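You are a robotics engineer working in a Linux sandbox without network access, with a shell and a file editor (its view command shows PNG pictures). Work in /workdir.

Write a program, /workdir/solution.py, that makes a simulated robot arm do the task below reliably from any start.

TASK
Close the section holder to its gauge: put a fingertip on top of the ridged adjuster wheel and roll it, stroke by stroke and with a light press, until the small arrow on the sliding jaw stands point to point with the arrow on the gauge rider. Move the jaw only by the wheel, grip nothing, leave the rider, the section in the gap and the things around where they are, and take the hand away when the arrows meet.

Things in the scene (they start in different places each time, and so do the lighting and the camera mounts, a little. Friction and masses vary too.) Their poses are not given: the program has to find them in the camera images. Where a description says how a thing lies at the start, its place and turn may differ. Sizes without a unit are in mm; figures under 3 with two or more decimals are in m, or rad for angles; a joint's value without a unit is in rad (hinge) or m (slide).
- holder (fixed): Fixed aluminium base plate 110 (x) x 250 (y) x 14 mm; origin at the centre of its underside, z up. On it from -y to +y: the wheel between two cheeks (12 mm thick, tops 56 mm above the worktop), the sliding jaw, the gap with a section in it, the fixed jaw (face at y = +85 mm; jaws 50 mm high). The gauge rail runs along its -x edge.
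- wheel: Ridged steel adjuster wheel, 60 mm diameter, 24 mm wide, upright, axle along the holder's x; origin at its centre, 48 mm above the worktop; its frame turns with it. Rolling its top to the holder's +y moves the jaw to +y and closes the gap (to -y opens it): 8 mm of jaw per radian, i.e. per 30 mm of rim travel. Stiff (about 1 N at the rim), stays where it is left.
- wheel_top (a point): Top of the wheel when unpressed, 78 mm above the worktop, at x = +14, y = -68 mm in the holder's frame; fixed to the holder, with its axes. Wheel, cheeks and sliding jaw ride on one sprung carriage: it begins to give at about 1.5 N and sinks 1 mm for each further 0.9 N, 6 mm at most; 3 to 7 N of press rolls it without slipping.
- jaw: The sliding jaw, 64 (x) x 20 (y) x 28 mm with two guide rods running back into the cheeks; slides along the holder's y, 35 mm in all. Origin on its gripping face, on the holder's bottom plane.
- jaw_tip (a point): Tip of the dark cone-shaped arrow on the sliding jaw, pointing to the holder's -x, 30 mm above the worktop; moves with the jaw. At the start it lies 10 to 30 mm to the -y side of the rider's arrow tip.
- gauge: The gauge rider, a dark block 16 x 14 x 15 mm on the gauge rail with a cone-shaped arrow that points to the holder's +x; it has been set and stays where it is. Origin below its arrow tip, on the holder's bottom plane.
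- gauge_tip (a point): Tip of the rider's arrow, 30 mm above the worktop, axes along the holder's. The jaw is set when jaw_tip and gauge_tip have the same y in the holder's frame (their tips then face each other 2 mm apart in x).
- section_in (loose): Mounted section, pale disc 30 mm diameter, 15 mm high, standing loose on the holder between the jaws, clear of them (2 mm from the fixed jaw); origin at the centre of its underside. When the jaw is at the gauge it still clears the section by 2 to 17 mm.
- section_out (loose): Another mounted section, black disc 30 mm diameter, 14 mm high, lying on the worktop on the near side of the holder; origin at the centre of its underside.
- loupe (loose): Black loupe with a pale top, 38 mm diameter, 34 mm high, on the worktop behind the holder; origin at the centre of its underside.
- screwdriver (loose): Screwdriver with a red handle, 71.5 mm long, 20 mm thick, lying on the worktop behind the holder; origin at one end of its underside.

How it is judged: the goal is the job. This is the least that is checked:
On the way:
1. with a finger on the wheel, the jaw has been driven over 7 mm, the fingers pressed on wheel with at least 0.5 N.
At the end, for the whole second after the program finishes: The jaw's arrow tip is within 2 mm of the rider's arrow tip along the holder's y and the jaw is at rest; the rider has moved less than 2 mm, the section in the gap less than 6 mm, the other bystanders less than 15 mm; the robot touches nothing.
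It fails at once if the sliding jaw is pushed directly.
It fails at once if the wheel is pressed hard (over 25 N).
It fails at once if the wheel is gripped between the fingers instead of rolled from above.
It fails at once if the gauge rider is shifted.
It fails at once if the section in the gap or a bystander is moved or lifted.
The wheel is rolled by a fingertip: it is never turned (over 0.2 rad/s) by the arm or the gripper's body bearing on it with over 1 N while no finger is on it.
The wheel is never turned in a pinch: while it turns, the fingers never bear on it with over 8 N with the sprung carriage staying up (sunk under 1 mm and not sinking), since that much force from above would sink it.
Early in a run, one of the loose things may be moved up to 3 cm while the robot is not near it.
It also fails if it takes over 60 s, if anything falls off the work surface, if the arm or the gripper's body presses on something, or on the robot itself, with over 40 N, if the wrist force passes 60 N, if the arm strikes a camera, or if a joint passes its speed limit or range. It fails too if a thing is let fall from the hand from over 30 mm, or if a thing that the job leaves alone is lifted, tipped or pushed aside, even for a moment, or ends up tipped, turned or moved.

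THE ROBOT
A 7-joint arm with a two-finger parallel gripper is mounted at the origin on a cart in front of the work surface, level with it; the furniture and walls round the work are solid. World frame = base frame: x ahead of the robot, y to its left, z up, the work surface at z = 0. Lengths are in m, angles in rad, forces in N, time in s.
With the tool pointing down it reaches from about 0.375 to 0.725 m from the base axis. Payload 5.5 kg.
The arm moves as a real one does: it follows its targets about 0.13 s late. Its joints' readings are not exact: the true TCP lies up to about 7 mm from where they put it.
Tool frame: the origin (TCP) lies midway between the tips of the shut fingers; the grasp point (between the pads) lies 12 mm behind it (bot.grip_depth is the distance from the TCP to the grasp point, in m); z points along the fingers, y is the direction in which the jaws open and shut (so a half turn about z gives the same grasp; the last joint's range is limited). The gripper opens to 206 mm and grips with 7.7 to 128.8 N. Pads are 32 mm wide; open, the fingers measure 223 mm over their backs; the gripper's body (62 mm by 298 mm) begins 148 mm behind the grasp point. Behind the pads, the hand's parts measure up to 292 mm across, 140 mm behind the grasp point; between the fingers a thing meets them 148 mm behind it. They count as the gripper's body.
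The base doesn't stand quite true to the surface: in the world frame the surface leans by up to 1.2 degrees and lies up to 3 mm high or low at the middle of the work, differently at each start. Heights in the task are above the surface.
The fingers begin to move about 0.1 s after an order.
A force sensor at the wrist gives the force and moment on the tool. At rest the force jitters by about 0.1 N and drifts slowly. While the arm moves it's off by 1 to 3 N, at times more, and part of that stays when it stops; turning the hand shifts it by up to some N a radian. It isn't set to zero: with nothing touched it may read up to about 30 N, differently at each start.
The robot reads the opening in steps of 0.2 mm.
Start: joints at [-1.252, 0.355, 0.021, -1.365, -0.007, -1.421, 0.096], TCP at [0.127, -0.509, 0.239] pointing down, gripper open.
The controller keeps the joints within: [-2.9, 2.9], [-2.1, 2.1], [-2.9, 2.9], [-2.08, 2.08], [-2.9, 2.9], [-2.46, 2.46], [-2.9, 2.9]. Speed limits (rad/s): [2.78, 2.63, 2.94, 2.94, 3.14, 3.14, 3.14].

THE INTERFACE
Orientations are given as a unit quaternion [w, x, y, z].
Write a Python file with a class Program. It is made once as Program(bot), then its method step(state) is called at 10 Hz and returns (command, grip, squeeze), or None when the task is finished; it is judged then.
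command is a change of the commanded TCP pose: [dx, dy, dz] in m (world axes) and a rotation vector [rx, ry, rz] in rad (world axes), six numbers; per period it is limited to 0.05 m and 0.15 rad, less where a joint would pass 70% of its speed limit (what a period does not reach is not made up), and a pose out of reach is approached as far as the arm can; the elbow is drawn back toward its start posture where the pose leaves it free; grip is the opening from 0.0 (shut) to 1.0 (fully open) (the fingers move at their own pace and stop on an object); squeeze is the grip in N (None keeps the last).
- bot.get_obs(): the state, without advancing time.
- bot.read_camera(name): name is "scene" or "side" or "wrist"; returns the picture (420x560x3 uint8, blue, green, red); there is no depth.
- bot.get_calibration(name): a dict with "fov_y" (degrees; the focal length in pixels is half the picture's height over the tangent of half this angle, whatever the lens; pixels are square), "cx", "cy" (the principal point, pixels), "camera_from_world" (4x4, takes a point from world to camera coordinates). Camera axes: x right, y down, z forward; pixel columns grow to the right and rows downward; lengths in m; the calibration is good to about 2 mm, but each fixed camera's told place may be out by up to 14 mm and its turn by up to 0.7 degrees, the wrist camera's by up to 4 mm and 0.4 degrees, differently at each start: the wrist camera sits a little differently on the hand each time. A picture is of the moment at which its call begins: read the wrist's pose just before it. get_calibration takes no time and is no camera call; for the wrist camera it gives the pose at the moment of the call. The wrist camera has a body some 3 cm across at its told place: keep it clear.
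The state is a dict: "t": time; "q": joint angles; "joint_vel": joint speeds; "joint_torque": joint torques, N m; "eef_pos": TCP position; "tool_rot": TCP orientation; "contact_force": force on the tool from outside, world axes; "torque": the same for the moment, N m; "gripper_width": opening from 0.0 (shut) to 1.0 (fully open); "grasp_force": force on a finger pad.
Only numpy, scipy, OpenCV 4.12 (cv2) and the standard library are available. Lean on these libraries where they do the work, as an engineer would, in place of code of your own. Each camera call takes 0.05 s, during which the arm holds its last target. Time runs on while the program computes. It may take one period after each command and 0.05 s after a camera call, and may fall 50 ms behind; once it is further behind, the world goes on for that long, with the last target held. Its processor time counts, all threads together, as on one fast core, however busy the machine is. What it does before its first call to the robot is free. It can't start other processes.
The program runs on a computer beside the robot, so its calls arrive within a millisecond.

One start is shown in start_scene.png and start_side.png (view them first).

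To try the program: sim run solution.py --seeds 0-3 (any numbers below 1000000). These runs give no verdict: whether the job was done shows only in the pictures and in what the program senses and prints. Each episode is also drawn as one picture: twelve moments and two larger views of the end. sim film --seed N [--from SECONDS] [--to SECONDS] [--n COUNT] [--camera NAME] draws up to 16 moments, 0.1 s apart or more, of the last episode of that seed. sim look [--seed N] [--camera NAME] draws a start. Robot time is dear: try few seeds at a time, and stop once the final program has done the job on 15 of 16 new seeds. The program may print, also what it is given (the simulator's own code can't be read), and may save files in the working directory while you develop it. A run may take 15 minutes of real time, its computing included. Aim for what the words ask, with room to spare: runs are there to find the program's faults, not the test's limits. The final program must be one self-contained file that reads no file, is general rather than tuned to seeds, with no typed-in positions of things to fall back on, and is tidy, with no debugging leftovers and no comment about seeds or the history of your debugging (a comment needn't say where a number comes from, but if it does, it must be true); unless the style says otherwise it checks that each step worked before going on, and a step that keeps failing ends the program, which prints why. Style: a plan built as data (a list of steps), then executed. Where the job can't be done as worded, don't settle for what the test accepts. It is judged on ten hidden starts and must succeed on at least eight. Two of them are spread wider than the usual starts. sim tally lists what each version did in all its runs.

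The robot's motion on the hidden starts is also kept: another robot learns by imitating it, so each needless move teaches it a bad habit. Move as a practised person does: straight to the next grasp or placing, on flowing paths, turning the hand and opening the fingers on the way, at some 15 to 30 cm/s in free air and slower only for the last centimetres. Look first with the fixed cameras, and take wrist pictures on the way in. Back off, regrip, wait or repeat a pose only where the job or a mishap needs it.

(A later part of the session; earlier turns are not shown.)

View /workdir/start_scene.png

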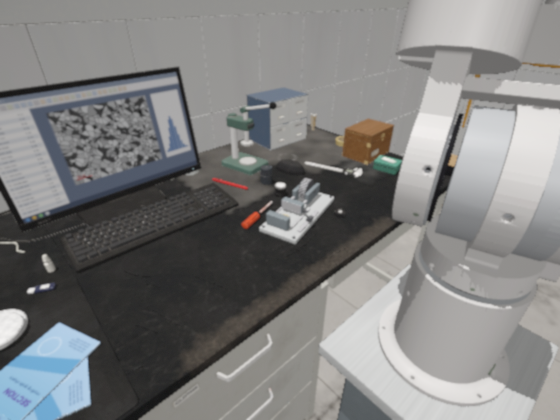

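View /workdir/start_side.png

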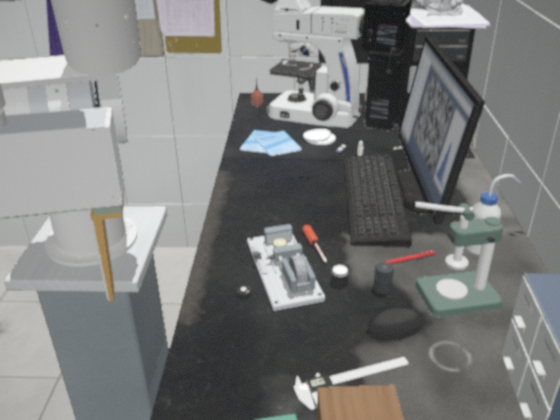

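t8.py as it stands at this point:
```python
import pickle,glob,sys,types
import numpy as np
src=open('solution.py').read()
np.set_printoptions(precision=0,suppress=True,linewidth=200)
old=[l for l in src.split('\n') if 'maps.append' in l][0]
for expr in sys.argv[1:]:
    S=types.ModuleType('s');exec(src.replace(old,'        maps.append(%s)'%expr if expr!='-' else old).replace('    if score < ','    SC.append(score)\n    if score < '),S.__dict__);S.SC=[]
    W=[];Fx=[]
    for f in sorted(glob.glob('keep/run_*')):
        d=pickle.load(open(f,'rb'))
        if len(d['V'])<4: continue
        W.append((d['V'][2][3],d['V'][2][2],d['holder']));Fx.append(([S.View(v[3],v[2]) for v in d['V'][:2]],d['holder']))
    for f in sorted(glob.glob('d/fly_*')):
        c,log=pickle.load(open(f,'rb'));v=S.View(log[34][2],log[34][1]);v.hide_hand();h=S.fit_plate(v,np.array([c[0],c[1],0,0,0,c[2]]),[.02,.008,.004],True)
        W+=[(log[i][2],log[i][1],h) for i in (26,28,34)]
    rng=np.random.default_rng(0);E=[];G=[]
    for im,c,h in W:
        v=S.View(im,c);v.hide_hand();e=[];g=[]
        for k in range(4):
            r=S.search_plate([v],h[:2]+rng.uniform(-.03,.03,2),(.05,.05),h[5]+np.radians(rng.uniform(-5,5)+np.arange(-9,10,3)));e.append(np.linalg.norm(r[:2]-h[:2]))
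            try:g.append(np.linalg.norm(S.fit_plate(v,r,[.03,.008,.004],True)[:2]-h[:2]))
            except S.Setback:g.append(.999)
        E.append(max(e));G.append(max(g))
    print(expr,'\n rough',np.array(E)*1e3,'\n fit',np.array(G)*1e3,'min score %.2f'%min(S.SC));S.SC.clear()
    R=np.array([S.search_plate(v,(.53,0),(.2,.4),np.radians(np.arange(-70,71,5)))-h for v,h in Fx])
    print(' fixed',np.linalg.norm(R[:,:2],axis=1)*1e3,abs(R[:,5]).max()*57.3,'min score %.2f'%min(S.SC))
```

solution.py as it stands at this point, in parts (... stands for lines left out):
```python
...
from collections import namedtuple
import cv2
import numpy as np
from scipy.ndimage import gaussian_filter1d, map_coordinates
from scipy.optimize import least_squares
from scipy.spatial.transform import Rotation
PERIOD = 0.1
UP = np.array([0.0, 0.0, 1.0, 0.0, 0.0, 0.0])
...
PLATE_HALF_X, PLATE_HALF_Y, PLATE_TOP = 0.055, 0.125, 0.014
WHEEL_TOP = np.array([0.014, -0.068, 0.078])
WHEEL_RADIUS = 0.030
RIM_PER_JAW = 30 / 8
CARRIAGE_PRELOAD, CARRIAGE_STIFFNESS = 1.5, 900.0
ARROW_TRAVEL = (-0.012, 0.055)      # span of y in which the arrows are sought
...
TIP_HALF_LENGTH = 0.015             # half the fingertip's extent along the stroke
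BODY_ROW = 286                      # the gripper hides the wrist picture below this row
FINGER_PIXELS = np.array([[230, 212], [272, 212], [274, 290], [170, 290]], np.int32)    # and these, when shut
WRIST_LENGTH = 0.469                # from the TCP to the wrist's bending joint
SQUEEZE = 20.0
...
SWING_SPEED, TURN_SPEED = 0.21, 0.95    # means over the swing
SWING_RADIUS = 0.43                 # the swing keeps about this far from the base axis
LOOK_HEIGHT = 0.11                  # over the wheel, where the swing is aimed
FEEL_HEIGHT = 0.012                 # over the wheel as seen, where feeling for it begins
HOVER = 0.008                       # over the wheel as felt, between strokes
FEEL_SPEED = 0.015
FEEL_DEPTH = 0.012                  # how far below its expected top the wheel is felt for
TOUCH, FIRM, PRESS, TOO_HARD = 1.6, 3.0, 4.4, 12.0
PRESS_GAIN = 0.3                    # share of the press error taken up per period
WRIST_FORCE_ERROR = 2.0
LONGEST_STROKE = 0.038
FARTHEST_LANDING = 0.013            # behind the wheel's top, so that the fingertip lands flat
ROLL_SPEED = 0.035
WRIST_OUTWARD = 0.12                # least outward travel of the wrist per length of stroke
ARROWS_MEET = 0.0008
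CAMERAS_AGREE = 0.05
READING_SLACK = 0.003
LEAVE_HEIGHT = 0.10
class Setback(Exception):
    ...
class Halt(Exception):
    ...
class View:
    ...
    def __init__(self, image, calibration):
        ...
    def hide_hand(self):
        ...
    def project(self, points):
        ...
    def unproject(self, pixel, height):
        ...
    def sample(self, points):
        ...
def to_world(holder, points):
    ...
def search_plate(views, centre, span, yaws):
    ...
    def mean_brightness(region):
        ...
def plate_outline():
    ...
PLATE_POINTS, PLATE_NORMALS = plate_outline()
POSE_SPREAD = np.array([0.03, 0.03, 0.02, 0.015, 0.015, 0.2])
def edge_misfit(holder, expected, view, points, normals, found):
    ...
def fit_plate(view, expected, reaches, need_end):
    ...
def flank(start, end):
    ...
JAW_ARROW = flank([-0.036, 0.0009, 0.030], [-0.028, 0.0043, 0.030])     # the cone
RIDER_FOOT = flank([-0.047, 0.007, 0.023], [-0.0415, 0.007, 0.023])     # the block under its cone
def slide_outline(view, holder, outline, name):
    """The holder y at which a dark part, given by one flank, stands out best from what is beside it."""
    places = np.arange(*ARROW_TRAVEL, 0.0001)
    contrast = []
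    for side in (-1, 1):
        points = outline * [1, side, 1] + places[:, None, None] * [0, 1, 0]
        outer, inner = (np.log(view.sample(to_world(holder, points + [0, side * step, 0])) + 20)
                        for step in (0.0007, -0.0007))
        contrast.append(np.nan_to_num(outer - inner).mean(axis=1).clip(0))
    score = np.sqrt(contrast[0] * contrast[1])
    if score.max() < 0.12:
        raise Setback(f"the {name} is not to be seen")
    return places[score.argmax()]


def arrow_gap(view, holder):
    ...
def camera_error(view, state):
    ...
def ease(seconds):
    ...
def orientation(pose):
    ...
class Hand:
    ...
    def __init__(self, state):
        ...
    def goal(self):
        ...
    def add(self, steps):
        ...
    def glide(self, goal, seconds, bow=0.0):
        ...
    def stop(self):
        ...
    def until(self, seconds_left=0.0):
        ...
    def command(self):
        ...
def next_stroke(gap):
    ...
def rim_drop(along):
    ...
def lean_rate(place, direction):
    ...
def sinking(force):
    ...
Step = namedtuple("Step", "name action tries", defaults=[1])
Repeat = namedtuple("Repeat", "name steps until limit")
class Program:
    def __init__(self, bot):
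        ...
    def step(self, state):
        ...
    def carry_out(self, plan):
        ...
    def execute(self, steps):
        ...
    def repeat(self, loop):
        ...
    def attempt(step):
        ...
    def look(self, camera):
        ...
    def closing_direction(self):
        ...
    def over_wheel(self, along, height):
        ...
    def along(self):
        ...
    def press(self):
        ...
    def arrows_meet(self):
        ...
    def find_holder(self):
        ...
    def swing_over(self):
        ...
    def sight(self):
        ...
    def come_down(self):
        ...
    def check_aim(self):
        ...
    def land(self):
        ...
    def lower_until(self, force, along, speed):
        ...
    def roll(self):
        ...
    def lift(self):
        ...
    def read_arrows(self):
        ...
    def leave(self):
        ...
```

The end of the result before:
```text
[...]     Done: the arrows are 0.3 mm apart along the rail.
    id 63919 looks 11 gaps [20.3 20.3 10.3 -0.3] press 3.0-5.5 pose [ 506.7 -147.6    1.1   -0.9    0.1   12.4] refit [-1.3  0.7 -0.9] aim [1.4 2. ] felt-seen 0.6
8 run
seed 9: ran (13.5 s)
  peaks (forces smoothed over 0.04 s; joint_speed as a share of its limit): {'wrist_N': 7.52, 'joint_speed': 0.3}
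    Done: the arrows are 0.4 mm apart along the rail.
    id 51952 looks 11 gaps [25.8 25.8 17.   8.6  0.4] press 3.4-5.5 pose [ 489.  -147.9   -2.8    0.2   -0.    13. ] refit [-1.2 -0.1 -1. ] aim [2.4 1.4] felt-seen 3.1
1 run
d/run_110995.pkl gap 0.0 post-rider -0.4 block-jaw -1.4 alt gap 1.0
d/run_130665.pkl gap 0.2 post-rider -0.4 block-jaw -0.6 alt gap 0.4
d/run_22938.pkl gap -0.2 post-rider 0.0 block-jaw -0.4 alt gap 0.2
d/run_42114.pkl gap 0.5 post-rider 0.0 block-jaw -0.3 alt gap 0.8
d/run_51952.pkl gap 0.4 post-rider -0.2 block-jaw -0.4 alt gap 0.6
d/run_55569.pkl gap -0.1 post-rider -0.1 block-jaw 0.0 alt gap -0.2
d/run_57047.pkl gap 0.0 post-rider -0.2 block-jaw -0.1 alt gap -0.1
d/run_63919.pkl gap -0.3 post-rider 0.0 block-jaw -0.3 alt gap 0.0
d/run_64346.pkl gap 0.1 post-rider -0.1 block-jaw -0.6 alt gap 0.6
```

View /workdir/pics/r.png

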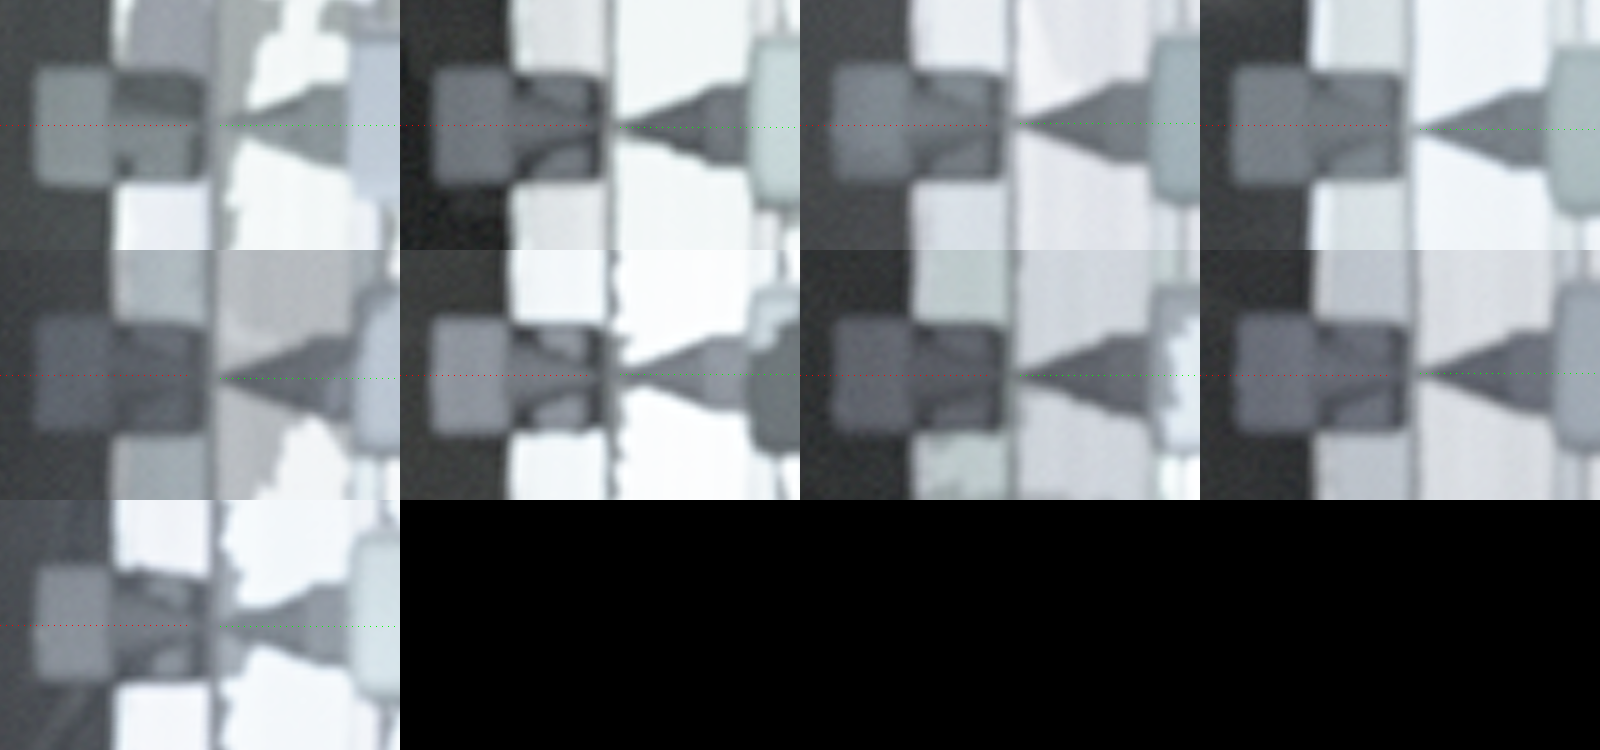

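```bash
cd /workdir; cp d/run_* keep/; cat > t9.py <<'E'
import pickle,glob,types,numpy as np,cv2
S=types.ModuleType('s');exec(open('solution.py').read().replace('    if score.max() <','    SC.append(score)\n    if score.max() <'),S.__dict__);S.SC=[]
out=[]
for f in sorted(glob.glob('keep/run_*')):
    d=pickle.load(open(f,'rb'))
    for cam,o,c,im,_ in d['V'][2:-1]:
        v=S.View(im,c);v.hide_hand();S.SC.clear();S.arrow_gap(v,d['holder']);r=[]
        for s in S.SC:
            i=s.argmax();t=s.copy();t[max(0,i-30):i+30]=0;r+=[s.max(),t.max()]
        out.append(r)
o=np.array(out);print(len(o),'min best',o.min(0)[[0,2]],'max runner',o.max(0)[[1,3]],'worst ratio',(o[:,1]/o[:,0]).max(),(o[:,3]/o[:,2]).max())
d=pickle.load(open('d/run_55569.pkl','rb'));p=np.array([l[0]['eef_pos'] for l in d['L']]);t=np.array([l[0]['t'] for l in d['L']])
print((np.linalg.norm(np.diff(p,axis=0),axis=1)/np.diff(t)*100).round().astype(int)); print((p[:50,2]*1e3).round().astype(int)); print(max(l[4] for l in d['L']))
E
python3 t9.py; cat solution.py; sim film --seed 18 --camera side --from 0 --to 13 --n 16
```

```text
76 min best [0.18691716 0.1468763 ] max runner [0.12829572 0.0828908 ] worst ratio 0.35689807 0.24839756
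[ 0  0  4 10 13 16 18 20 22 24 26 27 28 29 30 30 30 31 31 30 30 30 29 28
 26 25 21 15 11 13 10  8 10 12 12 12 11 10  7  5  4  3  2  2  2  1  2  1
  1  1  0  1  3  5  6  5  5  3  1  1  3  3  3  2  4  7  9  7  3  2  3  4
  2  2  3  5  6  5  5  4  1  2  2  3  3  1  3  7  9  6  3  2  2  3  2  1
  3  4  6  5  6  6  4  1  1  2  4  3  4 10 16 18 19 17 12]
[238 238 238 237 236 236 235 234 232 230 229 227 224 222 220 217 215 213
 211 208 206 204 202 199 198 197 196 195 191 190 188 183 177 167 154 142
 130 119 109  99  95  92  89  88  86  84  83  82  80  79]
0.08196978800000004
"""Close the section holder to its gauge by rolling the adjuster wheel with a fingertip.

The fixed cameras find the holder roughly. The hand swings over it with the fingers shut
and turns so that the wrist camera stands above the two arrows. Wrist pictures give the
holder's pose and the distance between the arrows; touch gives the height of the wheel.
The wheel is then rolled in even strokes, with a look at the arrows after each one.

Lengths are in m, angles in rad, forces in N. A hand pose is (x, y, z, lean about x,
lean about y, yaw); without lean the fingers point straight down.
"""
from collections import namedtuple

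import cv2
import numpy as np
from scipy.ndimage import gaussian_filter1d, map_coordinates
from scipy.optimize import least_squares
from scipy.spatial.transform import Rotation

PERIOD = 0.1
UP = np.array([0.0, 0.0, 1.0, 0.0, 0.0, 0.0])

# The holder, in its own frame.
PLATE_HALF_X, PLATE_HALF_Y, PLATE_TOP = 0.055, 0.125, 0.014
WHEEL_TOP = np.array([0.014, -0.068, 0.078])
WHEEL_RADIUS = 0.030
RIM_PER_JAW = 30 / 8
CARRIAGE_PRELOAD, CARRIAGE_STIFFNESS = 1.5, 900.0
ARROW_TRAVEL = (-0.012, 0.055)      # span of y in which the arrows are sought

# The hand.
TIP_HALF_LENGTH = 0.015             # half the fingertip's extent along the stroke
BODY_ROW = 286                      # the gripper hides the wrist picture below this row
FINGER_PIXELS = np.array([[230, 212], [272, 212], [274, 290], [170, 290]], np.int32)    # and these, when shut
WRIST_LENGTH = 0.469                # from the TCP to the wrist's bending joint
SQUEEZE = 20.0

# The way the job is done.
SWING_SPEED, TURN_SPEED = 0.21, 0.95    # means over the swing
SWING_RADIUS = 0.43                 # the swing keeps about this far from the base axis
LOOK_HEIGHT = 0.11                  # over the wheel, where the swing is aimed
FEEL_HEIGHT = 0.012                 # over the wheel as seen, where feeling for it begins
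HOVER = 0.008                       # over the wheel as felt, between strokes
FEEL_SPEED = 0.015
FEEL_DEPTH = 0.012                  # how far below its expected top the wheel is felt for
TOUCH, FIRM, PRESS, TOO_HARD = 1.6, 3.0, 4.4, 12.0
PRESS_GAIN = 0.3                    # share of the press error taken up per period
WRIST_FORCE_ERROR = 2.0
LONGEST_STROKE = 0.038
FARTHEST_LANDING = 0.013            # behind the wheel's top, so that the fingertip lands flat
ROLL_SPEED = 0.035
WRIST_OUTWARD = 0.12                # least outward travel of the wrist per length of stroke
ARROWS_MEET = 0.0008
CAMERAS_AGREE = 0.05
READING_SLACK = 0.003
LEAVE_HEIGHT = 0.10


class Setback(Exception):
    """A step did not work; it may be tried again."""


class Halt(Exception):
    """A step keeps failing, so the job ends."""


# ---------------------------------------------------------------- seeing

class View:
    """A picture with the projection that belongs to it."""

    def __init__(self, image, calibration):
        focal = image.shape[0] / 2 / np.tan(np.radians(calibration["fov_y"]) / 2)
        intrinsics = np.array([[focal, 0, calibration["cx"]], [0, focal, calibration["cy"]], [0, 0, 1]])
        self.projection = intrinsics @ np.asarray(calibration["camera_from_world"])[:3]
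        blue, green, red = cv2.split(image.astype(np.float32))
        self.grey = cv2.min(cv2.min(blue, green), red)
        self.orange = cv2.min(red, 1.5 * green) - blue

    def hide_hand(self):
        """Blank the pixels in which the wrist camera sees the fingers and the gripper."""
        cv2.fillConvexPoly(self.grey, FINGER_PIXELS, np.nan)
        self.grey[BODY_ROW:] = np.nan

    def project(self, points):
        rays = points @ self.projection[:, :3].T + self.projection[:, 3]
        return rays[..., :2] / rays[..., 2:]

    def unproject(self, pixel, height):
        homography = self.projection @ np.array([[1, 0, 0], [0, 1, 0], [0, 0, height], [0, 0, 1]])
        point = np.linalg.solve(homography, [*pixel, 1.0])
        return np.array([*point[:2] / point[2], height])

    def sample(self, points):
        """Brightness at world points; NaN where they are out of sight."""
        pixels = self.project(points)
        return map_coordinates(self.grey, [pixels[..., 1], pixels[..., 0]], order=1, cval=np.nan)


def to_world(holder, points):
    """Holder frame to world; holder is (x, y, z, roll, pitch, yaw)."""
    return np.asarray(points) @ Rotation.from_euler("xyz", holder[3:]).as_matrix().T + holder[:3]


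def search_plate(views, centre, span, yaws):
    """Rough holder pose: the plate-sized rectangle that is bright in all views and dark around."""
    cell, rim, margin = 0.005, 0.02, 0.16
    axes = [np.arange(c - s - margin, c + s + margin, cell) for c, s in zip(centre, span)]
    x, y = np.meshgrid(*axes)
    plane = np.stack([x, y, np.full_like(x, PLATE_TOP)], axis=-1)
    maps = []
    for view in views:
        grey = view.sample(plane)
        bench = np.nanpercentile(grey, 25)
        maps.append(np.log2(np.clip(grey / bench / 1.5, 1, 2)))     # saturates even on shadowed metal
    bright = np.fmin.reduce(maps).astype(np.float32)
    visible, bright = np.isfinite(bright).astype(np.float32), np.nan_to_num(bright)

    def mean_brightness(region):
        weights = (region / region.sum()).astype(np.float32)
        total, share = (cv2.matchTemplate(layer, weights, cv2.TM_CCORR) for layer in (bright, visible))
        return total / np.maximum(share, 0.4)

    half = round(margin / cell)
    u, v = np.meshgrid(*[np.arange(-half, half + 1) * cell] * 2)
    matches = []
    for yaw in yaws:
        outside = np.maximum(abs(u * np.cos(yaw) + v * np.sin(yaw)) - PLATE_HALF_X,
                             abs(v * np.cos(yaw) - u * np.sin(yaw)) - PLATE_HALF_Y)
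        scores = mean_brightness(outside < 0) - 1.5 * mean_brightness((outside >= 0) & (outside < rim))
        _, score, _, (col, row) = cv2.minMaxLoc(scores)
        matches.append((score, axes[0][col + half], axes[1][row + half], yaw))
    score, x, y, yaw = max(matches)
    if score < 0.2:
        raise Setback("the holder's plate is not to be seen")
    return np.array([x, y, 0.0, 0.0, 0.0, yaw])


def plate_outline():
    """Points on the edge of the plate's top, and their outward normals."""
    points, normals = [], []
    for side in (-1, 1):
        for y in np.linspace(-0.115, 0.115, 40):
            points.append([side * PLATE_HALF_X, y, PLATE_TOP])
            normals.append([side, 0.0, 0.0])
        for x in np.linspace(-0.048, 0.048, 20):
            points.append([x, side * PLATE_HALF_Y, PLATE_TOP])
            normals.append([0.0, side, 0.0])
    return np.array(points), np.array(normals)


PLATE_POINTS, PLATE_NORMALS = plate_outline()
POSE_SPREAD = np.array([0.03, 0.03, 0.02, 0.015, 0.015, 0.2])


def edge_misfit(holder, expected, view, points, normals, found):
    """Pixel distances of the found edges from the outline, then a weak pull to the expected pose."""
    start = view.project(to_world(holder, points))
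    along = view.project(to_world(holder, points + 0.01 * np.cross(normals, UP[:3]))) - start
    along /= np.linalg.norm(along, axis=1, keepdims=True)
    off = found - start
    return np.r_[off[:, 0] * along[:, 1] - off[:, 1] * along[:, 0], (holder - expected) / POSE_SPREAD]


def fit_plate(view, expected, reaches, need_end):
    """Refine the holder pose on the plate's edges, sought within each reach in turn."""
    holder = expected
    for reach in reaches:
        offsets = np.arange(-reach, reach, 0.00025)
        probes = to_world(holder, PLATE_POINTS[:, None] + offsets[:, None] * PLATE_NORMALS[:, None])
        grey = view.sample(probes)
        fall = -gaussian_filter1d(grey, 2, order=1, mode="nearest")
        # Shadow edges on the plate are as steep as its outline, but do not fall as low.
        beyond = np.pad(grey, ((0, 0), (0, 10)), mode="edge")[:, 10:]
        fall = np.nan_to_num(fall * np.clip(1 - beyond / 160, 0, 0.4))
        best = fall.argmax(axis=1)
        seen = (fall.max(axis=1) > 1.5) & (best > 0) & (best < len(offsets) - 1)
        found = view.project(probes[seen, best[seen]])
        fit = least_squares(edge_misfit, holder, loss="cauchy", f_scale=200 * reach, x_scale="jac", ftol=1e-3,
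                            max_nfev=15, args=(expected, view, PLATE_POINTS[seen], PLATE_NORMALS[seen], found))
        holder = fit.x
    fitted = PLATE_NORMALS[seen][abs(fit.fun[:-len(holder)]) < 1]
    on_sides = min((fitted[:, 0] < 0).sum(), (fitted[:, 0] > 0).sum())
    if on_sides < 12 or (need_end and np.count_nonzero(fitted[:, 1]) < 5):
        raise Setback("the plate's outline does not fit the wrist picture")
    return holder


def flank(start, end):
    """One side of an outline that is symmetric about y = 0."""
    return np.linspace(start, end, 12)


JAW_ARROW = flank([-0.036, 0.0009, 0.030], [-0.028, 0.0043, 0.030])     # the cone
RIDER_FOOT = flank([-0.047, 0.007, 0.023], [-0.0415, 0.007, 0.023])     # the block under its cone


def slide_outline(view, holder, outline, name):
    """The holder y at which a dark part, given by one flank, stands out best from what is beside it."""
    places = np.arange(*ARROW_TRAVEL, 0.0001)
    contrast = []
    for side in (-1, 1):
        points = outline * [1, side, 1] + places[:, None, None] * [0, 1, 0]
        outer, inner = (np.log(view.sample(to_world(holder, points + [0, side * step, 0])) + 20)
                        for step in (0.0007, -0.0007))
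        contrast.append(np.nan_to_num(outer - inner).mean(axis=1).clip(0))
    score = np.sqrt(contrast[0] * contrast[1])
    if score.max() < 0.12:
        raise Setback(f"the {name} is not to be seen")
    return places[score.argmax()]


def arrow_gap(view, holder):
    """How far the jaw still has to go along the holder's y."""
    return slide_outline(view, holder, RIDER_FOOT, "rider") - slide_outline(view, holder, JAW_ARROW, "jaw's arrow")


def camera_error(view, state):
    """Where the wrist camera puts the shut fingertips, less where they are: across and along the stroke."""
    tool = Rotation.from_quat(state["tool_rot"], scalar_first=True)
    tip = state["eef_pos"] + tool.apply([TIP_HALF_LENGTH, 0, 0])
    left, top = np.round(view.project(tip)).astype(int) - [32, 16]
    window = cv2.GaussianBlur(view.orange[top:top + 44, left:left + 64], (3, 3), 0)
    plain, orange = np.percentile(window, [30, 90])
    count, labels, stats, _ = cv2.connectedComponentsWithStats((window > (plain + orange) / 2).astype(np.uint8))
    fingers = [n for n in range(1, count) if stats[n, cv2.CC_STAT_AREA] > 40 and n in labels[-1]]
    if orange - plain < 10 or not fingers:
        raise Setback("the fingertips are not to be seen")
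    rows, cols = np.nonzero(np.isin(labels, fingers))
    first = np.sort(rows)[4]
    end = cols[rows <= first + 2]
    seen = view.unproject([left + (end.min() + end.max()) / 2, top + first - 0.5], tip[2])
    along, across, _ = tool.inv().apply(seen - tip)
    return np.array([across, along, 0.0])


# ---------------------------------------------------------------- moving

def ease(seconds):
    """Progress from 0 to 1, period by period, starting and ending at rest."""
    time = np.linspace(0, 1, max(round(seconds / PERIOD), 2) + 1)
    return time * time * (3 - 2 * time)


def orientation(pose):
    return Rotation.from_rotvec([pose[3], pose[4], 0.0]) * Rotation.from_euler("z", pose[5])


class Hand:
    """The commanded pose. Moves may overlap in time; they add up to one flowing path."""

    def __init__(self, state):
        tool = Rotation.from_quat(state["tool_rot"], scalar_first=True).as_matrix()
        self.pose = np.r_[state["eef_pos"], 0.0, 0.0, np.arctan2(tool[1, 0], tool[0, 0])]
        self.pending = np.zeros((0, 6))

    @property
    def goal(self):
        return self.pose + self.pending.sum(axis=0)

    def add(self, steps):
        total = np.zeros((max(len(steps), len(self.pending)), 6))
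        total[:len(steps)] += steps
        total[:len(self.pending)] += self.pending
        self.pending = total

    def glide(self, goal, seconds, bow=0.0):
        """Add a move to the goal, its middle displaced by bow."""
        progress = ease(seconds)[:, None]
        self.add(np.diff(progress * (goal - self.goal) + 4 * progress * (1 - progress) * bow, axis=0))

    def stop(self):
        self.pending = self.pending[:0]

    def until(self, seconds_left=0.0):
        """Let periods pass until the moves under way have this long to go."""
        while len(self.pending) > round(seconds_left / PERIOD):
            yield

    def command(self):
        step = self.pending[:1].sum(axis=0)
        self.pending = self.pending[1:]
        turn = orientation(self.pose + step) * orientation(self.pose).inv()
        self.pose = self.pose + step
        return np.r_[step[:3], turn.as_rotvec()]


def next_stroke(gap):
    """Landing place and signed length of the next of the fewest equal strokes that close the gap."""
    rim = gap * RIM_PER_JAW
    length = rim / max(np.ceil(abs(rim) / LONGEST_STROKE - 0.05), 1)
    return np.clip(-length / 2, -FARTHEST_LANDING, FARTHEST_LANDING), length


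def rim_drop(along):
    """How much lower the flat fingertip meets the wheel once its end has passed the top."""
    overhang = np.clip(abs(along) - TIP_HALF_LENGTH, 0, None)
    return WHEEL_RADIUS - np.sqrt(WHEEL_RADIUS ** 2 - overhang ** 2)


def lean_rate(place, direction):
    """Lean of the hand, about x and y, per length of a stroke in this direction.

    The shoulder sticks when it has to reverse, and the fingertip then sags by some mm.
    Leaning keeps the wrist moving away from the base, so that the shoulder goes on
    turning the way it did while the hand came down.
    """
    outward = place[:2] / np.linalg.norm(place[:2])
    shortfall = max(WRIST_OUTWARD - direction @ outward, 0.0)
    return shortfall / WRIST_LENGTH * np.array([-outward[1], outward[0]])


def sinking(force):
    return max(force - CARRIAGE_PRELOAD, 0.0) / CARRIAGE_STIFFNESS


# ---------------------------------------------------------------- the job

Step = namedtuple("Step", "name action tries", defaults=[1])
Repeat = namedtuple("Repeat", "name steps until limit")


class Program:
    def __init__(self, bot):
        self.bot = bot
        self.state = bot.get_obs()
        self.hand = Hand(self.state)
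        self.holder = None          # its pose as the cameras see it
        self.aim_error = np.zeros(3)    # the wrist camera's error at the fingertips
        self.gap = None             # from the jaw's arrow to the rider's, as last seen
        self.rolled = 0.0           # rim travel since then
        self.felt_height = None     # world z of the TCP when it just touches the top of the wheel
        self.landed_at = None       # where along the stroke the fingertip took hold
        self.free_force = None      # the wrist force read with nothing touched
        self.run = self.carry_out([
            Step("find the holder", self.find_holder, tries=3),
            Step("swing over the holder", self.swing_over),
            Step("sight the wheel and the arrows", self.sight, tries=4),
            Step("come down to the wheel", self.come_down),
            Step("check the aim", self.check_aim, tries=3),
            Repeat("bring the arrows together", until=self.arrows_meet, limit=7, steps=[
                Step("put the fingertip on the wheel", self.land),
                Step("roll the wheel", self.roll),
                Step("lift the fingertip", self.lift, tries=2),
                Step("read the arrows", self.read_arrows, tries=3),
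            ]),
            Step("take the hand away", self.leave),
        ])

    def step(self, state):
        self.state = state
        try:
            next(self.run)
        except StopIteration:
            return None
        return self.hand.command(), 0.0, SQUEEZE

    # Running the plan. Actions yield once for each period that they let pass.

    def carry_out(self, plan):
        try:
            yield from self.execute(plan)
            print(f"Done: the arrows are {abs(self.gap) * 1000:.1f} mm apart along the rail.")
        except Halt as reason:
            print(f"Stopped: {reason}.")
            if self.gap is not None:
                self.hand.stop()
                self.hand.glide(self.hand.pose + LEAVE_HEIGHT * UP, 0.9)
            yield from self.hand.until()

    def execute(self, steps):
        for step in steps:
            yield from self.repeat(step) if isinstance(step, Repeat) else self.attempt(step)

    def repeat(self, loop):
        for _ in range(loop.limit):
            yield from self.execute(loop.steps)
            if loop.until():
                return
        raise Halt(f"could not {loop.name} in {loop.limit} strokes")

    @staticmethod
    def attempt(step):
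        for tries_left in reversed(range(step.tries)):
            try:
                return (yield from step.action() or ())
            except Setback as reason:
                if not tries_left:
                    raise Halt(f"could not {step.name}: {reason}") from None
                yield

    # Sensing and geometry.

    def look(self, camera):
        calibration = self.bot.get_calibration(camera)
        view = View(self.bot.read_camera(camera), calibration)
        if camera == "wrist":
            view.hide_hand()
        return view

    def closing_direction(self):
        return np.array([-np.sin(self.holder[5]), np.cos(self.holder[5])])

    def over_wheel(self, along, height):
        """Hand pose this far along the stroke from the wheel's top, and this high over the rim."""
        position = to_world(self.holder, WHEEL_TOP + [0, along, 0] - self.aim_error)
        if self.felt_height is not None:
            position[2] = self.felt_height
        lean = along * lean_rate(position, self.closing_direction())
        return np.r_[position, lean, self.holder[5] + np.pi / 2] + (height - rim_drop(along)) * UP

    def along(self):
        """Where the fingertip is along the stroke."""
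        return (self.state["eef_pos"][:2] - self.over_wheel(0.0, 0.0)[:2]) @ self.closing_direction()

    def press(self):
        """The press on the wheel. The two pads share it and read it more exactly than the wrist."""
        force = self.state["contact_force"] - self.free_force
        if np.linalg.norm(force) > TOO_HARD:
            raise Setback(f"the fingertip met {np.linalg.norm(force):.0f} N")
        return max(2 * self.state["grasp_force"], force[2] - WRIST_FORCE_ERROR)

    def arrows_meet(self):
        return abs(self.gap) < ARROWS_MEET

    # The steps.

    def find_holder(self):
        views = [self.look("scene"), self.look("side")]
        self.holder = search_plate(views, centre=(0.53, 0.0), span=(0.2, 0.4), yaws=np.radians(np.arange(-70, 71, 5)))

    def swing_over(self):
        goal = self.over_wheel(-FARTHEST_LANDING, LOOK_HEIGHT)
        move = goal - self.hand.pose
        middle = (goal + self.hand.pose) / 2 * [1, 1, 0, 0, 0, 0]
        bow = middle * max(SWING_RADIUS / np.linalg.norm(middle) - 1, 0)
        self.hand.glide(goal, max(np.linalg.norm(move[:3]) / SWING_SPEED, abs(move[5]) / TURN_SPEED), bow)
        yield from self.hand.until(0.4)
        if self.state["gripper_width"] > 0.02:
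            raise Setback("the fingers did not shut")

    def sight(self):
        state = self.bot.get_obs()
        view = self.look("wrist")
        rough = search_plate([view], centre=self.holder[:2], span=(0.05, 0.05),
                             yaws=self.holder[5] + np.radians(np.arange(-9, 10, 3)))
        yield
        holder = fit_plate(view, rough, reaches=[0.03, 0.008, 0.004], need_end=True)
        if np.linalg.norm(holder[:2] - self.holder[:2]) > CAMERAS_AGREE:
            raise Setback("the wrist camera and the fixed cameras disagree")
        self.holder, self.aim_error, self.gap = holder, camera_error(view, state), arrow_gap(view, holder)

    def come_down(self):
        start, _ = next_stroke(self.gap)
        self.hand.glide(self.over_wheel(start, FEEL_HEIGHT), 1.2)
        yield from self.hand.until(0.2)

    def check_aim(self):
        view = self.look("wrist")
        holder = fit_plate(view, self.holder, reaches=[0.006, 0.004], need_end=False)
        self.holder, self.gap = holder, arrow_gap(view, holder)

    def land(self):
        """Set the fingertip on the wheel with a light press; the first time, feel for its height."""
        start, _ = next_stroke(self.gap)
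        known = self.felt_height is not None
        self.free_force = self.state["contact_force"].copy()
        if known:
            self.hand.glide(self.over_wheel(start, HOVER), 0.6)
            yield from self.hand.until(0.2)
            self.hand.glide(self.over_wheel(start, -sinking(PRESS)), 0.6)
        else:
            self.hand.glide(self.over_wheel(start, FEEL_HEIGHT), 0.2)
        yield from self.lower_until(TOUCH, start, FEEL_SPEED / 3 if known else FEEL_SPEED)
        self.landed_at = self.along()
        if not known:
            self.felt_height = self.state["eef_pos"][2] + sinking(self.press()) + rim_drop(start)
            self.hand.glide(self.over_wheel(start, -sinking(PRESS)), 0.2)
        yield from self.lower_until(FIRM, start, FEEL_SPEED / 3)

    def lower_until(self, force, along, speed):
        """Finish the move under way, then creep down, until the fingertip bears with this force."""
        while self.press() < force:
            if self.hand.pose[2] < self.over_wheel(along, -FEEL_DEPTH)[2]:
                raise Setback("the wheel was not felt where it was seen")
            if not len(self.hand.pending):
                self.hand.add([-speed * PERIOD * UP])
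            yield

    def roll(self):
        """Carry the wheel's rim along by one stroke, holding the press steady."""
        start, self.rolled = next_stroke(self.gap)
        travel = self.landed_at + self.rolled - start
        path = [self.over_wheel(start + travel * done, 0.0) for done in ease(max(abs(travel) / ROLL_SPEED, 0.4))]
        self.hand.add(np.diff(path, axis=0))
        while len(self.hand.pending):
            self.hand.add([PRESS_GAIN * np.clip(self.press() - PRESS, -1.5, 3) / CARRIAGE_STIFFNESS * UP])
            yield

    def lift(self):
        clear = max(self.over_wheel(0.0, HOVER)[2] - self.hand.goal[2], HOVER / 2)
        self.hand.glide(self.hand.goal + clear * UP, 0.4)
        yield from self.hand.until()
        if self.press() > TOUCH:
            raise Setback("it still bears on the wheel")

    def read_arrows(self):
        """Measure the gap anew; it must lie between what it was and what the stroke should leave."""
        gap = arrow_gap(self.look("wrist"), self.holder)
        low, high = sorted([self.gap, self.gap - self.rolled / RIM_PER_JAW])
        if not low - READING_SLACK < gap < high + READING_SLACK:
            raise Setback(f"a gap of {gap * 1000:.1f} mm does not agree with the stroke")
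        self.gap = gap

    def leave(self):
        self.hand.glide(self.hand.goal + LEAVE_HEIGHT * UP, 0.8)
        yield from self.hand.until()
        if self.state["eef_pos"][2] < self.felt_height + LEAVE_HEIGHT / 2:
            raise Setback("the hand did not rise")
picture: /workdir/pics/part_0_18.png
```

View /workdir/pics/part_0_18.png

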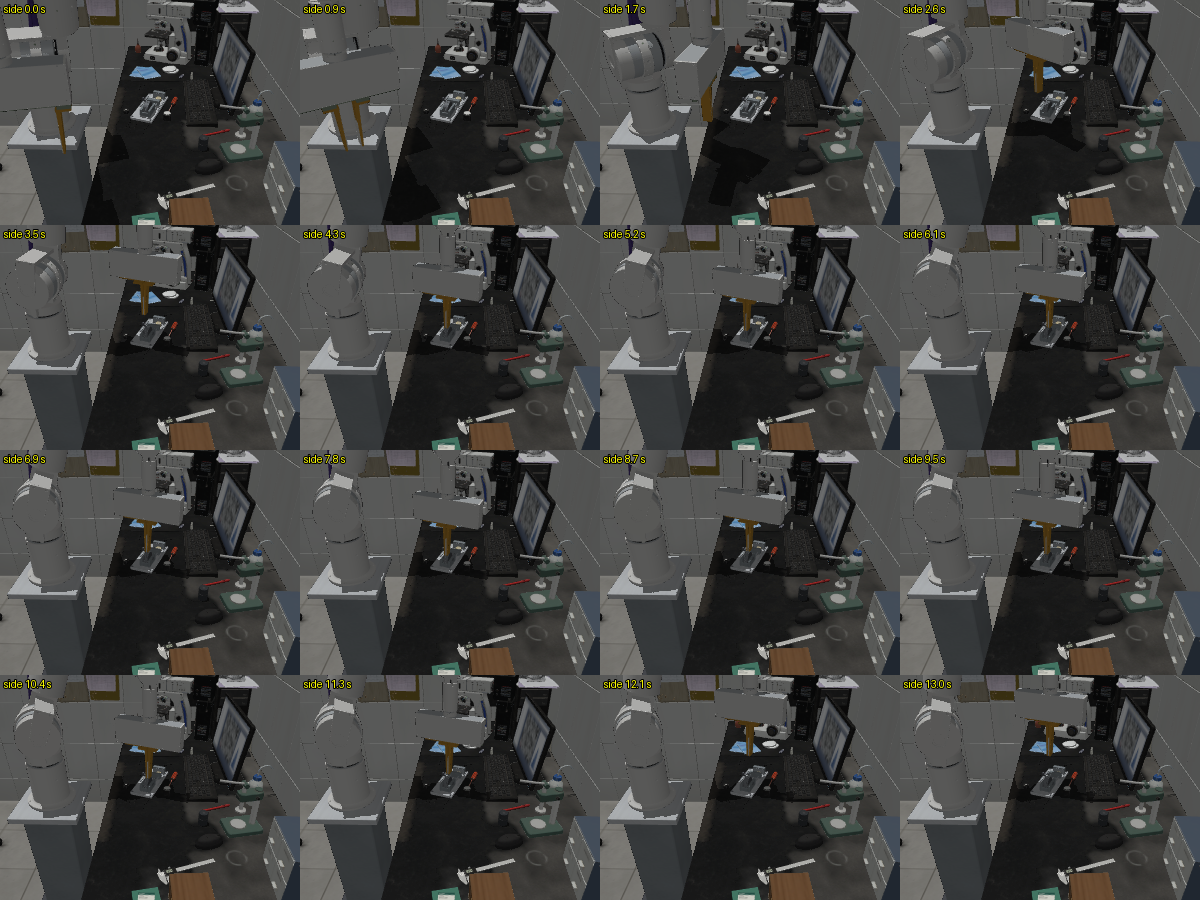

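```bash
cd /workdir; python3 - <<'E'
s=open('solution.py').read()
def rep(a,b):
    global s
    assert s.count(a)==1,a
    s=s.replace(a,b)
rep('''    if score.max() < 0.12:
        raise Setback(f"the {name} is not to be seen")
    return places[score.argmax()]
''','''    best = places[score.argmax()]
    rival = score[abs(places - best) > 0.003].max()
    if score.max() < max(0.05, 1.4 * rival):
        raise Setback(f"the {name} is not clearly seen")
    return best
''')
rep('''    def check_aim(self):
''','''    def check_aim(self):
        """Make sure that the hand has come over the wheel, and measure again from close by."""
        if np.linalg.norm(self.state["eef_pos"][:2] - self.hand.goal[:2]) > AIM_SLACK:
            raise Setback("the hand is not over the wheel")
''')
rep('self.check_aim, tries=3','self.check_aim, tries=5')
rep('''ARROWS_MEET = 0.0008
CAMERAS_AGREE = 0.05
READING_SLACK = 0.003
LEAVE_HEIGHT = 0.10
''','''LEAVE_HEIGHT = 0.10

# What the checks allow.
ARROWS_MEET = 0.0008                # between the arrows at the end
CAMERAS_AGREE = 0.05                # between the holder's place by the fixed and by the wrist camera
AIM_SLACK = 0.008                   # between the hand and its goal over the wheel
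READING_SLACK = 0.003               # between a gap that is read and those that a stroke can leave
''')
rep('''def sinking(force):
''','''def sinking(force):
    """How far the sprung carriage gives under this press."""
''')
rep('''        self.holder = None          # its pose as the cameras see it
        self.aim_error = np.zeros(3)    # the wrist camera's error at the fingertips
        self.gap = None             # from the jaw's arrow to the rider's, as last seen
        self.rolled = 0.0           # rim travel since then
        self.felt_height = None     # world z of the TCP when it just touches the top of the wheel
        self.landed_at = None       # where along the stroke the fingertip took hold
        self.free_force = None      # the wrist force read with nothing touched
''','''        self.holder = None              # its pose as the cameras see it
        self.aim_error = np.zeros(3)    # the wrist camera's error at the fingertips
        self.gap = None                 # from the jaw's arrow to the rider's, as last seen
        self.rolled = 0.0               # rim travel of the last stroke
        self.felt_height = None         # world z of the TCP when it just touches the top of the wheel
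        self.landed_at = None           # where along the stroke the fingertip took hold
        self.free_force = None          # the wrist force read with nothing touched
''')
open('solution.py','w').write(s)
E
(cat solution.py dbg.py; echo "RIM_PER_JAW=4.7") > dev.py; sim run dev.py --seeds 6 | grep -v -E 'drawn|printed'
```

```text
seed 6: ran (10.95 s)
  peaks (forces smoothed over 0.04 s; joint_speed as a share of its limit): {'wrist_N': 7.1, 'joint_speed': 0.22}
    Done: the arrows are 0.8 mm apart along the rail.
    id 52228 looks 11 gaps [14.7 14.3  5.4 -0.8] press 3.6-5.6 pose [492.   32.1   1.8   0.2   0.   -5.3] refit [-0.2  0.5 -0.7] aim [1.7 0. ] felt-seen 0.1
1 run
```

```bash
cd /workdir; (cat solution.py dbg.py; cat <<'E'
_ag=arrow_gap;_n=[0]
def arrow_gap(v,h):
    _n[0]+=1;return _ag(v,h)+(.002 if _n[0]<=3 else 0)
E
) > dev.py; sim run dev.py --seeds 1 | grep -v -E 'drawn|printed'
```

```text
seed 1: ran (13.6 s)
  peaks (forces smoothed over 0.04 s; joint_speed as a share of its limit): {'wrist_N': 6.86, 'joint_speed': 0.26}
    Done: the arrows are 0.4 mm apart along the rail.
    id 14950 looks 11 gaps [17.8 17.8  9.2 -1.9 -0.4] press 3.6-5.3 pose [478.4  -2.9  -1.7  -0.3   0.   21. ] refit [-0.   0.3  0.4] aim [-2.2 -0.6] felt-seen 0.8
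1 run
```

```bash
cd /workdir; sim run solution.py --seeds 1000-1015 > final.txt; grep -v -E 'drawn|printed' final.txt | sed 's/(forces.*limit)//' | paste - - - ; python3 - <<'E'
import cv2,numpy as np,re
fs=re.findall(r'picture: (\S+)',open('/workdir/final.txt').read())
T=[cv2.resize(cv2.imread(f)[675:975,160:400],None,fx=1.7,fy=1.7,interpolation=cv2.INTER_CUBIC)[:420] for f in fs]
T=[(255*(t/255.)**.75).astype(np.uint8) for t in T];T+=[T[0]*0]*(-len(T)%4)
cv2.imwrite('/workdir/pics/ends.png',np.vstack([np.hstack(T[i:i+4]) for i in range(0,len(T),4)]));print(len(fs))
E
sim tally
```

View /workdir/pics/ends.png

```text
seed 1000: ran (10.3 s)	  peaks : {'wrist_N': 6.95, 'joint_speed': 0.26}	    Done: the arrows are 0.2 mm apart along the rail.
seed 1001: ran (14.15 s)	  peaks : {'wrist_N': 7.69, 'joint_speed': 0.31}	    Done: the arrows are 0.1 mm apart along the rail.
seed 1002: ran (13.25 s)	  peaks : {'wrist_N': 7.17, 'joint_speed': 0.22}	    Done: the arrows are 0.7 mm apart along the rail.
seed 1003: ran (11.2 s)	  peaks : {'wrist_N': 6.41, 'joint_speed': 0.3}	    Done: the arrows are 0.0 mm apart along the rail.
seed 1004: ran (11.4 s)	  peaks : {'wrist_N': 7.15, 'joint_speed': 0.27}	    Done: the arrows are 0.2 mm apart along the rail.
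seed 1005: ran (11.1 s)	  peaks : {'wrist_N': 7.27, 'joint_speed': 0.19}	    Done: the arrows are 0.2 mm apart along the rail.
seed 1006: ran (12.85 s)	  peaks : {'wrist_N': 7.47, 'joint_speed': 0.23}	    Done: the arrows are 0.3 mm apart along the rail.
seed 1007: ran (15.0 s)	  peaks : {'wrist_N': 7.56, 'joint_speed': 0.2}	    Done: the arrows are 0.2 mm apart along the rail.
seed 1008: ran (13.45 s)	  peaks : {'wrist_N': 6.8, 'joint_speed': 0.23}	    Done: the arrows are 0.7 mm apart along the rail.
seed 1009: ran (12.65 s)	  peaks : {'wrist_N': 7.73, 'joint_speed': 0.21}	    Done: the arrows are 0.1 mm apart along the rail.
seed 1010: ran (13.05 s)	  peaks : {'wrist_N': 7.55, 'joint_speed': 0.26}	    Done: the arrows are 0.2 mm apart along the rail.
seed 1011: ran (12.85 s)	  peaks : {'wrist_N': 7.17, 'joint_speed': 0.25}	    Done: the arrows are 0.1 mm apart along the rail.
seed 1012: ran (11.6 s)	  peaks : {'wrist_N': 7.2, 'joint_speed': 0.21}	    Done: the arrows are 0.4 mm apart along the rail.
seed 1013: ran (11.4 s)	  peaks : {'wrist_N': 7.01, 'joint_speed': 0.27}	    Done: the arrows are 0.1 mm apart along the rail.
seed 1014: ran (11.0 s)	  peaks : {'wrist_N': 5.96, 'joint_speed': 0.24}	    Done: the arrows are 0.1 mm apart along the rail.
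seed 1015: ran (10.3 s)	  peaks : {'wrist_N': 6.91, 'joint_speed': 0.23}	    Done: the arrows are 0.0 mm apart along the rail.
16 run		
16
version 1, probe.py: 8 runs, on seeds 0-7; peak wrist force 0 N, highest fall 0 mm, largest shift of a thing to be left alone 0 mm
version 2, probe.py: 12 runs, on seeds 0-11; peak wrist force 0 N, highest fall 0 mm, largest shift of a thing to be left alone 0 mm
version 3, probe2.py: 3 runs, on seeds 0-2; peak wrist force 3 N, highest fall 0 mm, largest shift of a thing to be left alone 0 mm
version 4, dev.py: 2 runs, on seeds 0-1; peak wrist force 22 N, highest fall 0 mm, largest shift of a thing to be left alone 2 mm
version 5, dev.py: 4 runs, on seeds 0-3; peak wrist force 18 N, highest fall 0 mm, largest shift of a thing to be left alone 0 mm
version 6, dev.py: 4 runs, on seeds 1-4; peak wrist force 8 N, highest fall 0 mm, largest shift of a thing to be left alone 0 mm
version 7, dev.py: 12 runs, on seeds 5-16; peak wrist force 8 N, highest fall 0 mm, largest shift of a thing to be left alone 0 mm
version 8, dev.py: 9 runs, on seeds 9,14-21; peak wrist force 8 N, highest fall 0 mm, largest shift of a thing to be left alone 0 mm
version 9, dev.py: 1 runs, on seeds 6; peak wrist force 7 N, highest fall 0 mm, largest shift of a thing to be left alone 0 mm
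version 10, dev.py: 1 runs, on seeds 1; peak wrist force 7 N, highest fall 0 mm, largest shift of a thing to be left alone 0 mm
version 11, solution.py as it stands: 16 runs, on seeds 1000-1015; peak wrist force 8 N, highest fall 0 mm, largest shift of a thing to be left alone 0 mm
```

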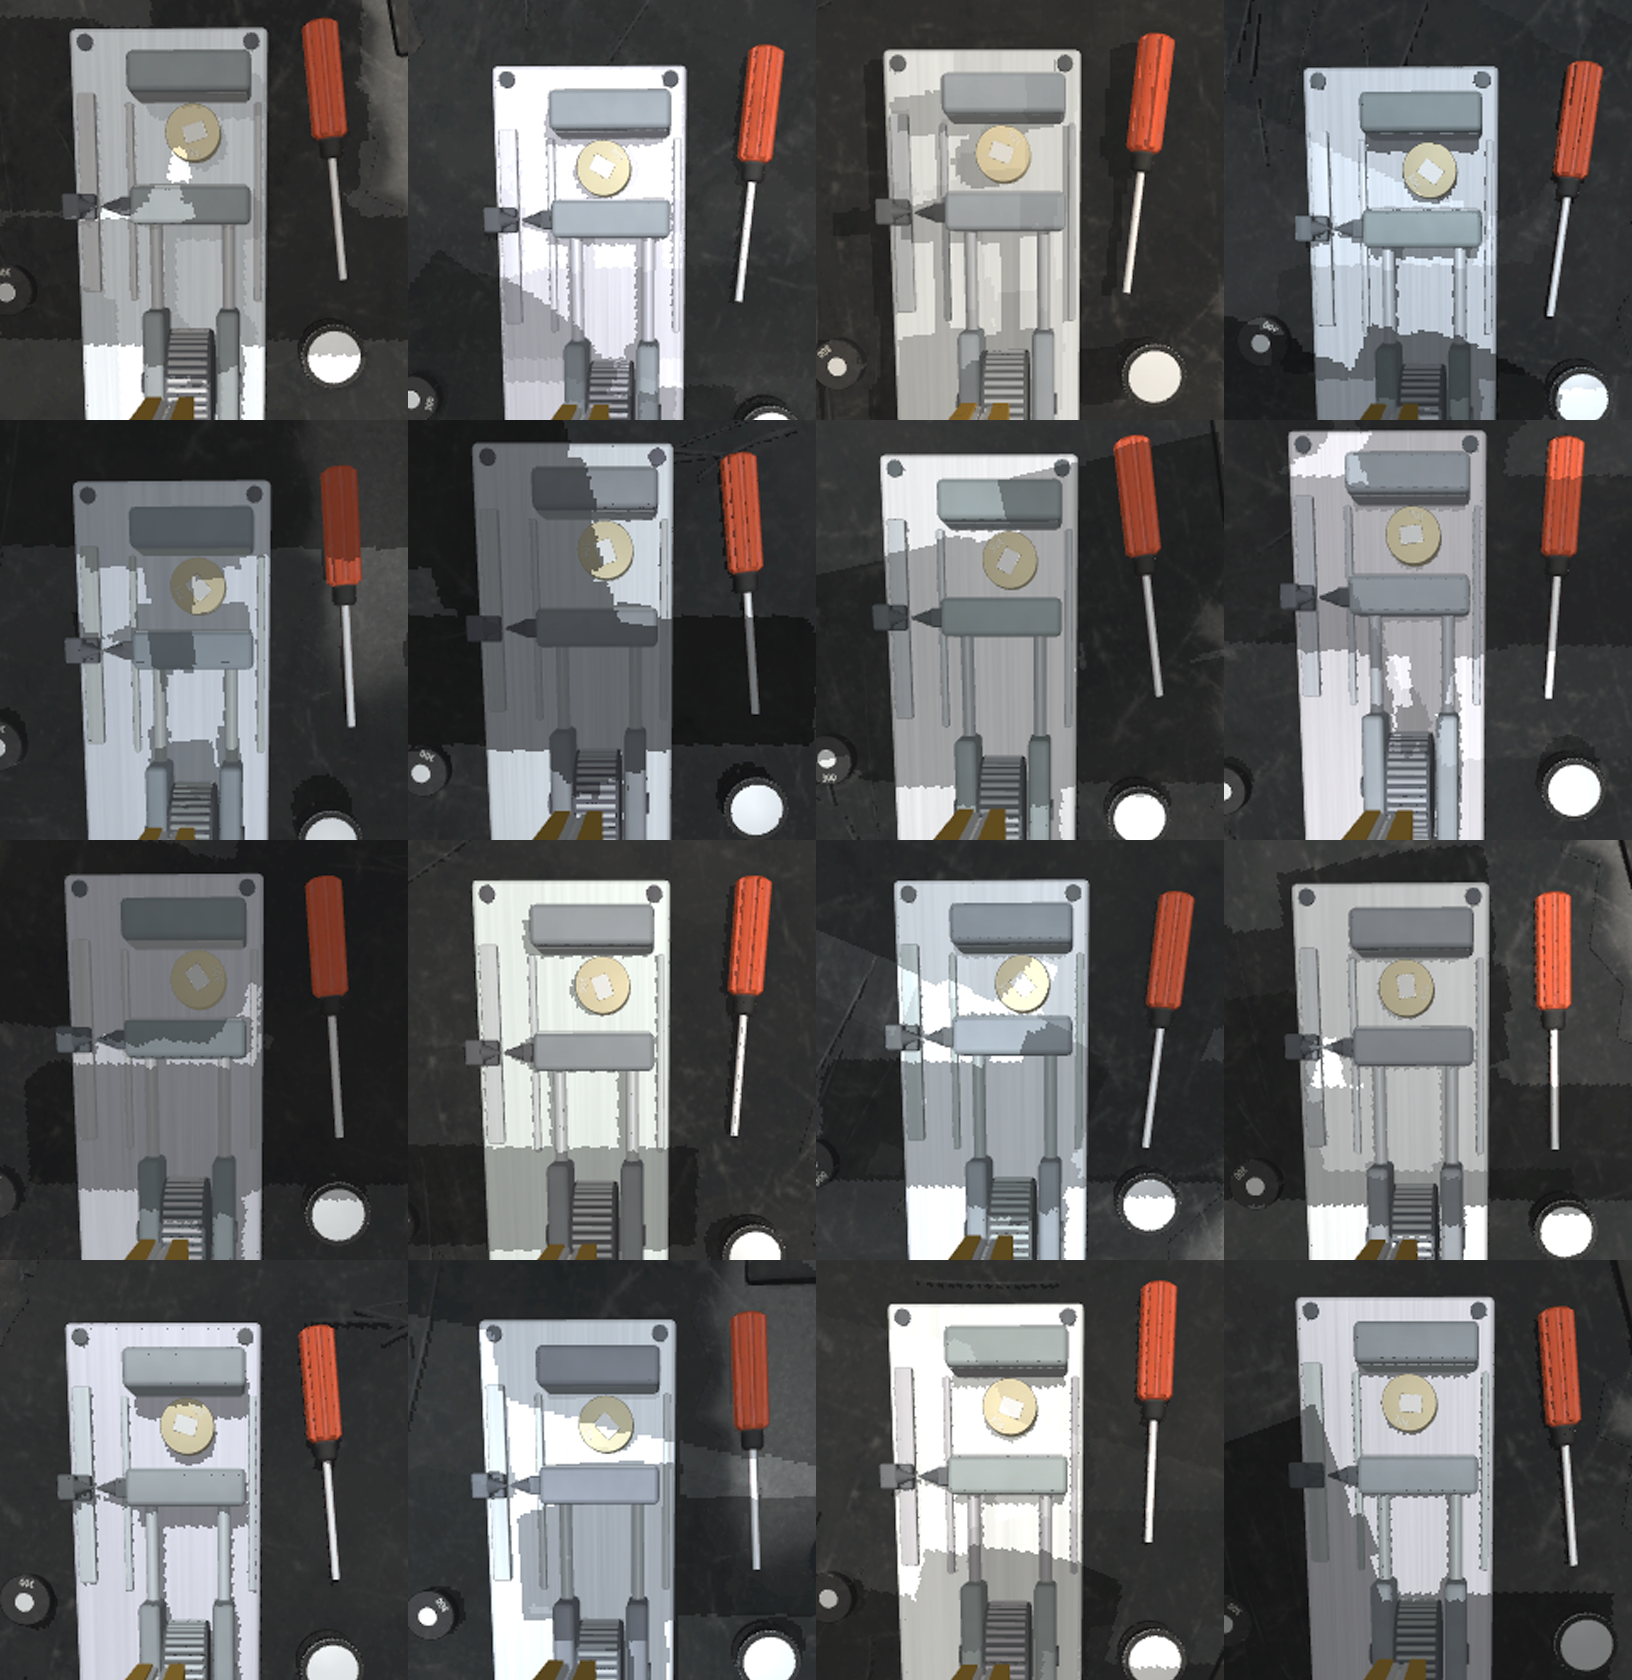

